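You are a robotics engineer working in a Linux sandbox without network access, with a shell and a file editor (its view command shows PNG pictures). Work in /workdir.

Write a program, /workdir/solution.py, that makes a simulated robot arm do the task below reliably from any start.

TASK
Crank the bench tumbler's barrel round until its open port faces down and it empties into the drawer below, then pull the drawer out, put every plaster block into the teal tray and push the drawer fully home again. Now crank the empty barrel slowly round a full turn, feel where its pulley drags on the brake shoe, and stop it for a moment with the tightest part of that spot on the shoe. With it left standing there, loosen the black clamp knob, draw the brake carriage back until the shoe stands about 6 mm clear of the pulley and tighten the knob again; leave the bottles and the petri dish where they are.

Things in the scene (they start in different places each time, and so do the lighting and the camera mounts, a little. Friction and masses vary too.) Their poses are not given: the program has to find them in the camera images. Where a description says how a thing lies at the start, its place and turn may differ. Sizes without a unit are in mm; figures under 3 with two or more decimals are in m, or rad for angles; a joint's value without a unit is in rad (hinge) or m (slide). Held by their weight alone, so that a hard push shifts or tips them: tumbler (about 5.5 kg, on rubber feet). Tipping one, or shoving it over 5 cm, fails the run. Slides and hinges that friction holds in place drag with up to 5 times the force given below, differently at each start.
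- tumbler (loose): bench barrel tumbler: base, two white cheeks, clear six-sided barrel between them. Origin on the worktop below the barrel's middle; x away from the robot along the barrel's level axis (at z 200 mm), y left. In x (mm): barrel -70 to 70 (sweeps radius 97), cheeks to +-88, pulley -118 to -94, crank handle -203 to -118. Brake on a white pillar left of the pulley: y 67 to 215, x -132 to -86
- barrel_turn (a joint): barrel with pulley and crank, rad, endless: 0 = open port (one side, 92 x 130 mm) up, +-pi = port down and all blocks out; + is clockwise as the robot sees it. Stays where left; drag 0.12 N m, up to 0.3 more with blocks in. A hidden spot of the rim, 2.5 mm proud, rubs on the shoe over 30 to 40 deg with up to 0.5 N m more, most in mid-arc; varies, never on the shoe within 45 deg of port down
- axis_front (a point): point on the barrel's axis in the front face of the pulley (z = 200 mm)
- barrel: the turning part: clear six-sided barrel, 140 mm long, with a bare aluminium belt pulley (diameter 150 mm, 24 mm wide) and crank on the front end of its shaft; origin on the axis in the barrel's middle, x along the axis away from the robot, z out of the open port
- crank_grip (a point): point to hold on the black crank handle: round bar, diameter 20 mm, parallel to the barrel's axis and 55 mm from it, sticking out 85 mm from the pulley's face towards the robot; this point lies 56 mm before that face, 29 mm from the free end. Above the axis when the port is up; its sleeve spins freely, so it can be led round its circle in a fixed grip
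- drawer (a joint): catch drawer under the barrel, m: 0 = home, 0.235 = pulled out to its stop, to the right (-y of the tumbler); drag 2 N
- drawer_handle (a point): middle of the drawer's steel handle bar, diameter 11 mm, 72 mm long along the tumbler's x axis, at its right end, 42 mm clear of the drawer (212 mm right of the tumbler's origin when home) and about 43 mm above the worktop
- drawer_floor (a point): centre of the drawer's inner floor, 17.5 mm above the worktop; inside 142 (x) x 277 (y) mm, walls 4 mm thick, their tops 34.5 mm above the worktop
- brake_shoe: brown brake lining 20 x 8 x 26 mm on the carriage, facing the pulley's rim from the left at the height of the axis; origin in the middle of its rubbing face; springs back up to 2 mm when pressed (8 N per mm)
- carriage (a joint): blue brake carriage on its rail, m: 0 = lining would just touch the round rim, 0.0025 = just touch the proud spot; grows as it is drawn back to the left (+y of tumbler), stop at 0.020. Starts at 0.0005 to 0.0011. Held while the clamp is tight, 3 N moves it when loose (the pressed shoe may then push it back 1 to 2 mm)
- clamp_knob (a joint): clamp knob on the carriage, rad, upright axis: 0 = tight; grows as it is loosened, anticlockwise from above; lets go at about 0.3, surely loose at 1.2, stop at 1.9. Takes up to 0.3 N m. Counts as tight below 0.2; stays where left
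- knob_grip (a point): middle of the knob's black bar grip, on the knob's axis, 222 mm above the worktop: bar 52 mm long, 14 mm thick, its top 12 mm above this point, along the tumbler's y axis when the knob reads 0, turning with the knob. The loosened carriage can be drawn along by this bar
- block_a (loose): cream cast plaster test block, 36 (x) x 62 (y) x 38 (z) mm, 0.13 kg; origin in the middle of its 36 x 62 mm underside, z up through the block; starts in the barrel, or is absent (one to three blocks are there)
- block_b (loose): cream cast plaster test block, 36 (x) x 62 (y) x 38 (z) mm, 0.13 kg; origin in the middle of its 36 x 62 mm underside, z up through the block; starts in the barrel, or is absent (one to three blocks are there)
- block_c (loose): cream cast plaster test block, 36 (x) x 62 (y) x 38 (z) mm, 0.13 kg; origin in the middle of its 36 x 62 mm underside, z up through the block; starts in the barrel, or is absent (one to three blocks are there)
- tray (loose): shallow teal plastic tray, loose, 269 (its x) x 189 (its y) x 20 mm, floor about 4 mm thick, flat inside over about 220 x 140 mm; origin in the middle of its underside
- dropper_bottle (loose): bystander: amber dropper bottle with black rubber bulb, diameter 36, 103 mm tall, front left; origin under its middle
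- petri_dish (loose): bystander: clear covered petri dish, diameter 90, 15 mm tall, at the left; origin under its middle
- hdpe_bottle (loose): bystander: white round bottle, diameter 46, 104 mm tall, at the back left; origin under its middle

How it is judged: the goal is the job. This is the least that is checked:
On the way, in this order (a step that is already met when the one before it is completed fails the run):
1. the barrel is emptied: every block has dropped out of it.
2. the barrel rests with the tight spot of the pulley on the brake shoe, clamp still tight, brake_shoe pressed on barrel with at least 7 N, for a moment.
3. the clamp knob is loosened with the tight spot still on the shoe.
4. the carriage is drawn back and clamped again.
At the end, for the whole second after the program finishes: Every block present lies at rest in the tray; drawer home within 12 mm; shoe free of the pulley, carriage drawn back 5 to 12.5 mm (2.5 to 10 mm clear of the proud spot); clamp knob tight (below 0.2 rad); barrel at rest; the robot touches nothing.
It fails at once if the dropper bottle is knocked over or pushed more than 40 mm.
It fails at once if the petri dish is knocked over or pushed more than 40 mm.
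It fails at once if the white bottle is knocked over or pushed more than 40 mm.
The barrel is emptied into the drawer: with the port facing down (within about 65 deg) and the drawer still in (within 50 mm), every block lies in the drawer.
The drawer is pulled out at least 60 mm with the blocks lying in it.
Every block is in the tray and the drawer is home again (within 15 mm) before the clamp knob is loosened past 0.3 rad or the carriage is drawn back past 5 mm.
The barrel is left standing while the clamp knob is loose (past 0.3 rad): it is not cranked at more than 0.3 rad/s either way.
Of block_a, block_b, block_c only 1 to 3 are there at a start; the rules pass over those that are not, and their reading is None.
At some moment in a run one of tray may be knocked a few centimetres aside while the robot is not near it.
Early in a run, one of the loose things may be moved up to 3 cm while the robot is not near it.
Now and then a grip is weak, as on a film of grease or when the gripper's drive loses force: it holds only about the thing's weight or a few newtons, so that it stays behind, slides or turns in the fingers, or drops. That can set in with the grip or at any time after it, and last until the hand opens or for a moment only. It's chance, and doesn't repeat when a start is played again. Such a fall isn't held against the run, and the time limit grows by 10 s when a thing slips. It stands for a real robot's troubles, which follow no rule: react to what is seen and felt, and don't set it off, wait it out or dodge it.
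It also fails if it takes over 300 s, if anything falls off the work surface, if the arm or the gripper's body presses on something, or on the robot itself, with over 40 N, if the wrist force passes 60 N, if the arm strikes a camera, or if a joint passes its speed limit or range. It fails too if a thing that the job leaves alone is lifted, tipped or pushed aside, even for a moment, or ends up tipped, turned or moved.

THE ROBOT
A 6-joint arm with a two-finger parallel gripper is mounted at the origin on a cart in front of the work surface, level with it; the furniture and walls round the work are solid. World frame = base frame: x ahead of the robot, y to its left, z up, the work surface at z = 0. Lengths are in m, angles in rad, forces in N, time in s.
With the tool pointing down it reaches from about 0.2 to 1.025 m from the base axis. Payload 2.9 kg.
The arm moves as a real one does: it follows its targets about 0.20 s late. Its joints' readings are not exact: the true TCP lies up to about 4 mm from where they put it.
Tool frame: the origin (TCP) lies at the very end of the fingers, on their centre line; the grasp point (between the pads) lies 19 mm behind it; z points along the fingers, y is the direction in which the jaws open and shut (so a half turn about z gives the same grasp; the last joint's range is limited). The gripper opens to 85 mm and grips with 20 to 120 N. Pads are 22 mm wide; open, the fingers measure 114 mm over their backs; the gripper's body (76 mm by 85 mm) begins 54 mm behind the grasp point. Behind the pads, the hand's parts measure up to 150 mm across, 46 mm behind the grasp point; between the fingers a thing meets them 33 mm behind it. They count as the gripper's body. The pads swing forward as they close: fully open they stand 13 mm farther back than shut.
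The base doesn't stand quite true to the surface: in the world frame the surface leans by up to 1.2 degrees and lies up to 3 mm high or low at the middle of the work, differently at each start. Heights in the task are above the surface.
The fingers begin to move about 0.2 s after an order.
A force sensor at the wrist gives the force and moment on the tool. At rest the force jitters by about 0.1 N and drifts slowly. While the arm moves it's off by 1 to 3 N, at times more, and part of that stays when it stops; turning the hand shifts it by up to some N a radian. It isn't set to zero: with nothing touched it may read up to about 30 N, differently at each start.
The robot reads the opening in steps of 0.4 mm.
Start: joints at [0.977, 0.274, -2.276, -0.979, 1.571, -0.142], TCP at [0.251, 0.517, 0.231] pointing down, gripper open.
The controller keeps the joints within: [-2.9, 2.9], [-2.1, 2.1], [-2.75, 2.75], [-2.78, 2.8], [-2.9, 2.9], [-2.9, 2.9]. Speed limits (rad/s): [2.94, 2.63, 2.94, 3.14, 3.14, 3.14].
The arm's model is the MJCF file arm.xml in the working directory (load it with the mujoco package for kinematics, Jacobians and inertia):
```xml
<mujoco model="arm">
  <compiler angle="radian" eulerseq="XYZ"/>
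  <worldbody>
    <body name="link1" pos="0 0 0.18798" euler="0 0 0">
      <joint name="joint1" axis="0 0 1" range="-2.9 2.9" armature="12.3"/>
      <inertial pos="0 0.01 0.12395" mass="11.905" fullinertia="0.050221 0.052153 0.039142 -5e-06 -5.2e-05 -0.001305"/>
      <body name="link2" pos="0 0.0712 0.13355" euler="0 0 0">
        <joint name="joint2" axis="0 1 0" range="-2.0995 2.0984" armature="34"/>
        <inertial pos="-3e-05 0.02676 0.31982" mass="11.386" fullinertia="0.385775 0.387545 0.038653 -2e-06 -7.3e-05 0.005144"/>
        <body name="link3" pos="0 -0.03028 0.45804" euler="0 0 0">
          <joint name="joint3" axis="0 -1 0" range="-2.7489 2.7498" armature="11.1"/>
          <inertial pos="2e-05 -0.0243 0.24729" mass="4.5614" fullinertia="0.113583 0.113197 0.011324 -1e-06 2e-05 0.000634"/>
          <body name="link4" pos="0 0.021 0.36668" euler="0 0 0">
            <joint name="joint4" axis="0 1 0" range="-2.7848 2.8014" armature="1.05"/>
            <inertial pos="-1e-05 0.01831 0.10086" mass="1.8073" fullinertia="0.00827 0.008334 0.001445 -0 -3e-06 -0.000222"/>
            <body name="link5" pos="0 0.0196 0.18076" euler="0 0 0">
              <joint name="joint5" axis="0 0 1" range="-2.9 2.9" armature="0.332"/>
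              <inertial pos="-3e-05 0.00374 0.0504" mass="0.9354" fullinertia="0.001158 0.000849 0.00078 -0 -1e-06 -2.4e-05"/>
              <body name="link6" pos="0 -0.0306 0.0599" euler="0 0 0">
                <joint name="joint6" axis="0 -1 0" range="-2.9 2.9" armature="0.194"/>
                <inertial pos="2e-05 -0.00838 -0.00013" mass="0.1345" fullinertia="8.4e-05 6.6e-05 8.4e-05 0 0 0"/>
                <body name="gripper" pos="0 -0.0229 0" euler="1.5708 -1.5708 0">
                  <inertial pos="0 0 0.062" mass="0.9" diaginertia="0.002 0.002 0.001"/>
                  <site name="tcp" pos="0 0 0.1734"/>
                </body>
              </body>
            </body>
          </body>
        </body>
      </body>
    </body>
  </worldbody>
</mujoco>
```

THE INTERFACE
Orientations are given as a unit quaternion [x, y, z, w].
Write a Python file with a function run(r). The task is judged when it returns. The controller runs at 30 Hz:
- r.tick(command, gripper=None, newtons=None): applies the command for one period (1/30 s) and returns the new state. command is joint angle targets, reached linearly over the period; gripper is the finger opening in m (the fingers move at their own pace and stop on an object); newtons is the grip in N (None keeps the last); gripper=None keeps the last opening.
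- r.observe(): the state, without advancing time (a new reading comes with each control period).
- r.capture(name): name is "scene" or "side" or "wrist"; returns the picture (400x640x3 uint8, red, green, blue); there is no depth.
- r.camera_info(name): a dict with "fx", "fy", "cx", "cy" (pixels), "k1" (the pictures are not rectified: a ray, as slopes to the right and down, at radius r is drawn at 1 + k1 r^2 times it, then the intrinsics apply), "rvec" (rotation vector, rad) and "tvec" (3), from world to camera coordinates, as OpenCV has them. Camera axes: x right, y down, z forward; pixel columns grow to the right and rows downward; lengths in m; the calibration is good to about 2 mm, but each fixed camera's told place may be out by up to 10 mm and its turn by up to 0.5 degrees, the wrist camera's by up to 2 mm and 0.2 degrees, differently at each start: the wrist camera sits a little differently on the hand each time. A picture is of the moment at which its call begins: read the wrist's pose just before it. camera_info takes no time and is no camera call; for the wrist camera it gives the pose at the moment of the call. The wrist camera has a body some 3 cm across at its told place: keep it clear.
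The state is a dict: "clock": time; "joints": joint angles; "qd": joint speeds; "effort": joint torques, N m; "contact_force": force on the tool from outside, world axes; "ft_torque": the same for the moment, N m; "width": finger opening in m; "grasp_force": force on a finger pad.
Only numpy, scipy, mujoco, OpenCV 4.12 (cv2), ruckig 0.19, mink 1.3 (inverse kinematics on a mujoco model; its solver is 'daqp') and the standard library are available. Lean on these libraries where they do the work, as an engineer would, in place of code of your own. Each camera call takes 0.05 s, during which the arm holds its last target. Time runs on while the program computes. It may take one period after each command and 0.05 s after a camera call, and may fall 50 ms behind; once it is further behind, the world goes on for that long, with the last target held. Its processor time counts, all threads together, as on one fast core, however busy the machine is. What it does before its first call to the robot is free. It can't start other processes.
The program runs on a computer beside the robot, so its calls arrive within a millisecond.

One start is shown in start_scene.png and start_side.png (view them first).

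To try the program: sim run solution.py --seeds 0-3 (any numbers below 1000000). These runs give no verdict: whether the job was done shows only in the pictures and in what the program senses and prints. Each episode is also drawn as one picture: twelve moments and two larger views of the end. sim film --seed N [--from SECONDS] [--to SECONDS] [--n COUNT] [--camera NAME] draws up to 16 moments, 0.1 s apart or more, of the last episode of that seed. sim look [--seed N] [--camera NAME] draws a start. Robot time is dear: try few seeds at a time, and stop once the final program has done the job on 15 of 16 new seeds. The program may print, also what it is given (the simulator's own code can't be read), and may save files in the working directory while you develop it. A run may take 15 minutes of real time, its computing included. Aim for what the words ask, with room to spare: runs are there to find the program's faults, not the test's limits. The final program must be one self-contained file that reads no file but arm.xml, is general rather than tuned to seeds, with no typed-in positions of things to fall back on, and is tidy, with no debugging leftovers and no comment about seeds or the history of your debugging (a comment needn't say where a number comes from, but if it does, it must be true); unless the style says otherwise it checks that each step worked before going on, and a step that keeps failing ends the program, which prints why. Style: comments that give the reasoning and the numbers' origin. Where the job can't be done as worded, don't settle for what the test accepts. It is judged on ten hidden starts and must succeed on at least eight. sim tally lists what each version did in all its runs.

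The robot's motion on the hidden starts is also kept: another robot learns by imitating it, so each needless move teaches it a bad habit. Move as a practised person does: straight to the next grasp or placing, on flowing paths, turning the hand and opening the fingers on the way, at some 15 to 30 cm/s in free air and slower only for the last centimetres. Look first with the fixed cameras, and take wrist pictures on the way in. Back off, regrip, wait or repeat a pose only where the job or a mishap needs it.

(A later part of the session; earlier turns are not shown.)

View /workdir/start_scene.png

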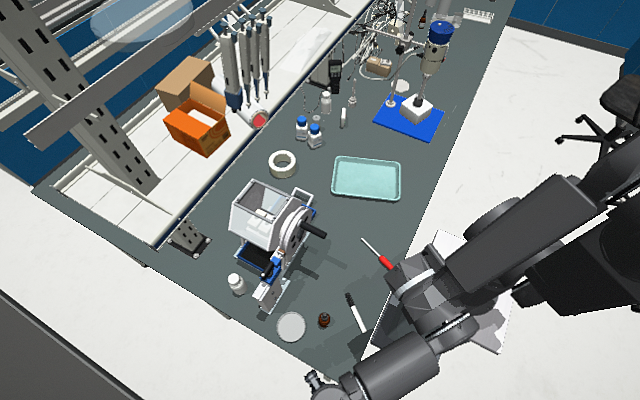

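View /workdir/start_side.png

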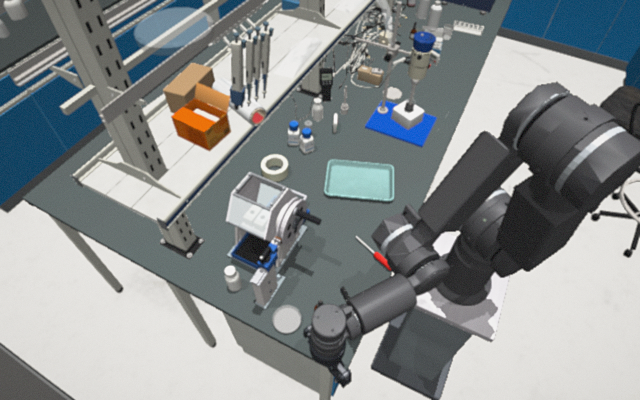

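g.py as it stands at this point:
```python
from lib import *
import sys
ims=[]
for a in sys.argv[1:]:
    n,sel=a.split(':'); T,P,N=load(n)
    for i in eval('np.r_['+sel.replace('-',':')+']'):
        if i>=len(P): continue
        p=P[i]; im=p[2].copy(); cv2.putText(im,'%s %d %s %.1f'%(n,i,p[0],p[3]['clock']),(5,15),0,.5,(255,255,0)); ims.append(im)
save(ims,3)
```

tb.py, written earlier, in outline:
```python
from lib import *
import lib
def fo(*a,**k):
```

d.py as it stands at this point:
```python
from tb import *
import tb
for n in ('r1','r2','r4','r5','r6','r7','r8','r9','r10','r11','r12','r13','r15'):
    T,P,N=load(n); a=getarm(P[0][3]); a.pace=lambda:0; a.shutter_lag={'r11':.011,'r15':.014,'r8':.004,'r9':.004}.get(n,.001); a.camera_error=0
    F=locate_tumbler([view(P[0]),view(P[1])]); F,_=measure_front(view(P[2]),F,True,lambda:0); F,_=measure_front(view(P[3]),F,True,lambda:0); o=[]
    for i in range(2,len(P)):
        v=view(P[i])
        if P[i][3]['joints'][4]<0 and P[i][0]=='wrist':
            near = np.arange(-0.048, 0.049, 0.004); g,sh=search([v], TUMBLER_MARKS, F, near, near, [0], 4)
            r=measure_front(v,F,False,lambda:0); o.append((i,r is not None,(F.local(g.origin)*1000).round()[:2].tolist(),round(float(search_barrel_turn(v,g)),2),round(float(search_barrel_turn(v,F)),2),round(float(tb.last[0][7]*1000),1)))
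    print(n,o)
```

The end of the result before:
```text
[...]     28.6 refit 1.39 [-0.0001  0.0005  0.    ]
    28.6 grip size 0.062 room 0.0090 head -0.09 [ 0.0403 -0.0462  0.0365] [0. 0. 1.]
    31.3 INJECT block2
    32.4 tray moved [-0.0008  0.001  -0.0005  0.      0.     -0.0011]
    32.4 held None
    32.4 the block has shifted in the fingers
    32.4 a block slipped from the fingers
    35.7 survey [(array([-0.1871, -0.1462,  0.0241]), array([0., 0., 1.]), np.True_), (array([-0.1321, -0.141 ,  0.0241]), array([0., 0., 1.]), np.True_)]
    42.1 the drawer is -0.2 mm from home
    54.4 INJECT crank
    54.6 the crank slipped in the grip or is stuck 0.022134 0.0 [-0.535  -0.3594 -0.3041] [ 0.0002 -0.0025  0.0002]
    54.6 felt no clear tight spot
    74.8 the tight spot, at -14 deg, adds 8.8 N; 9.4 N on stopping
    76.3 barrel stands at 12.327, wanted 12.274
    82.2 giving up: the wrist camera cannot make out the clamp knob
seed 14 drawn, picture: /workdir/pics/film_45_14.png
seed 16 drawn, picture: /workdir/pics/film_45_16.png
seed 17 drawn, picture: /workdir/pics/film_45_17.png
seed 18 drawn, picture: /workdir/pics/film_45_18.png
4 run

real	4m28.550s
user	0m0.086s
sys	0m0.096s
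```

```bash
cd /workdir && python3 g.py r18:9-16 r14:13-15,17-21 r17:11,12,15,16,17; cp v.png v3.png; cat > d.py <<'E'
from tb import *
import tb
T,P,N=load('r18'); a=getarm(P[0][3]); a.shutter_lag=.006
F=locate_tumbler([view(P[0]),view(P[1])]); F=measure_front(view(P[2]),F,True,lambda:0)[0]; F=measure_front(view(P[3]),F,True,lambda:0)[0]; ims=[]
for i in (-3,-2,-1):
    v=view(P[i]); r=measure_brake(v,F,CARRIAGE_START,0,False,lambda:0); print(tb.last[0][:6]-F.p,tb.last[1]); ims+=[draw(v,brake_model(np.r_[F.p,.0008,0]),3)[:900,700:1500],draw(v,brake_model(tb.last[0]),3)[:900,700:1500]]
save(ims[::2]+ims[1::2],3)
E
python3 d.py
```

View /workdir/v.png

View /workdir/v3.png

```text
[-0.0034  0.0093 -0.0024  0.      0.      0.001 ] [0.3333 0.3    0.1875 0.3438 0.5397 0.1471]
[-0.0034  0.0045 -0.0013  0.      0.      0.0015] [0.     0.3529 0.2188 0.4667 0.5625 0.2286]
[-0.0029  0.0092 -0.0021  0.      0.      0.0031] [0.25   0.3043 0.3793 0.4667 0.5085 0.0938]
```

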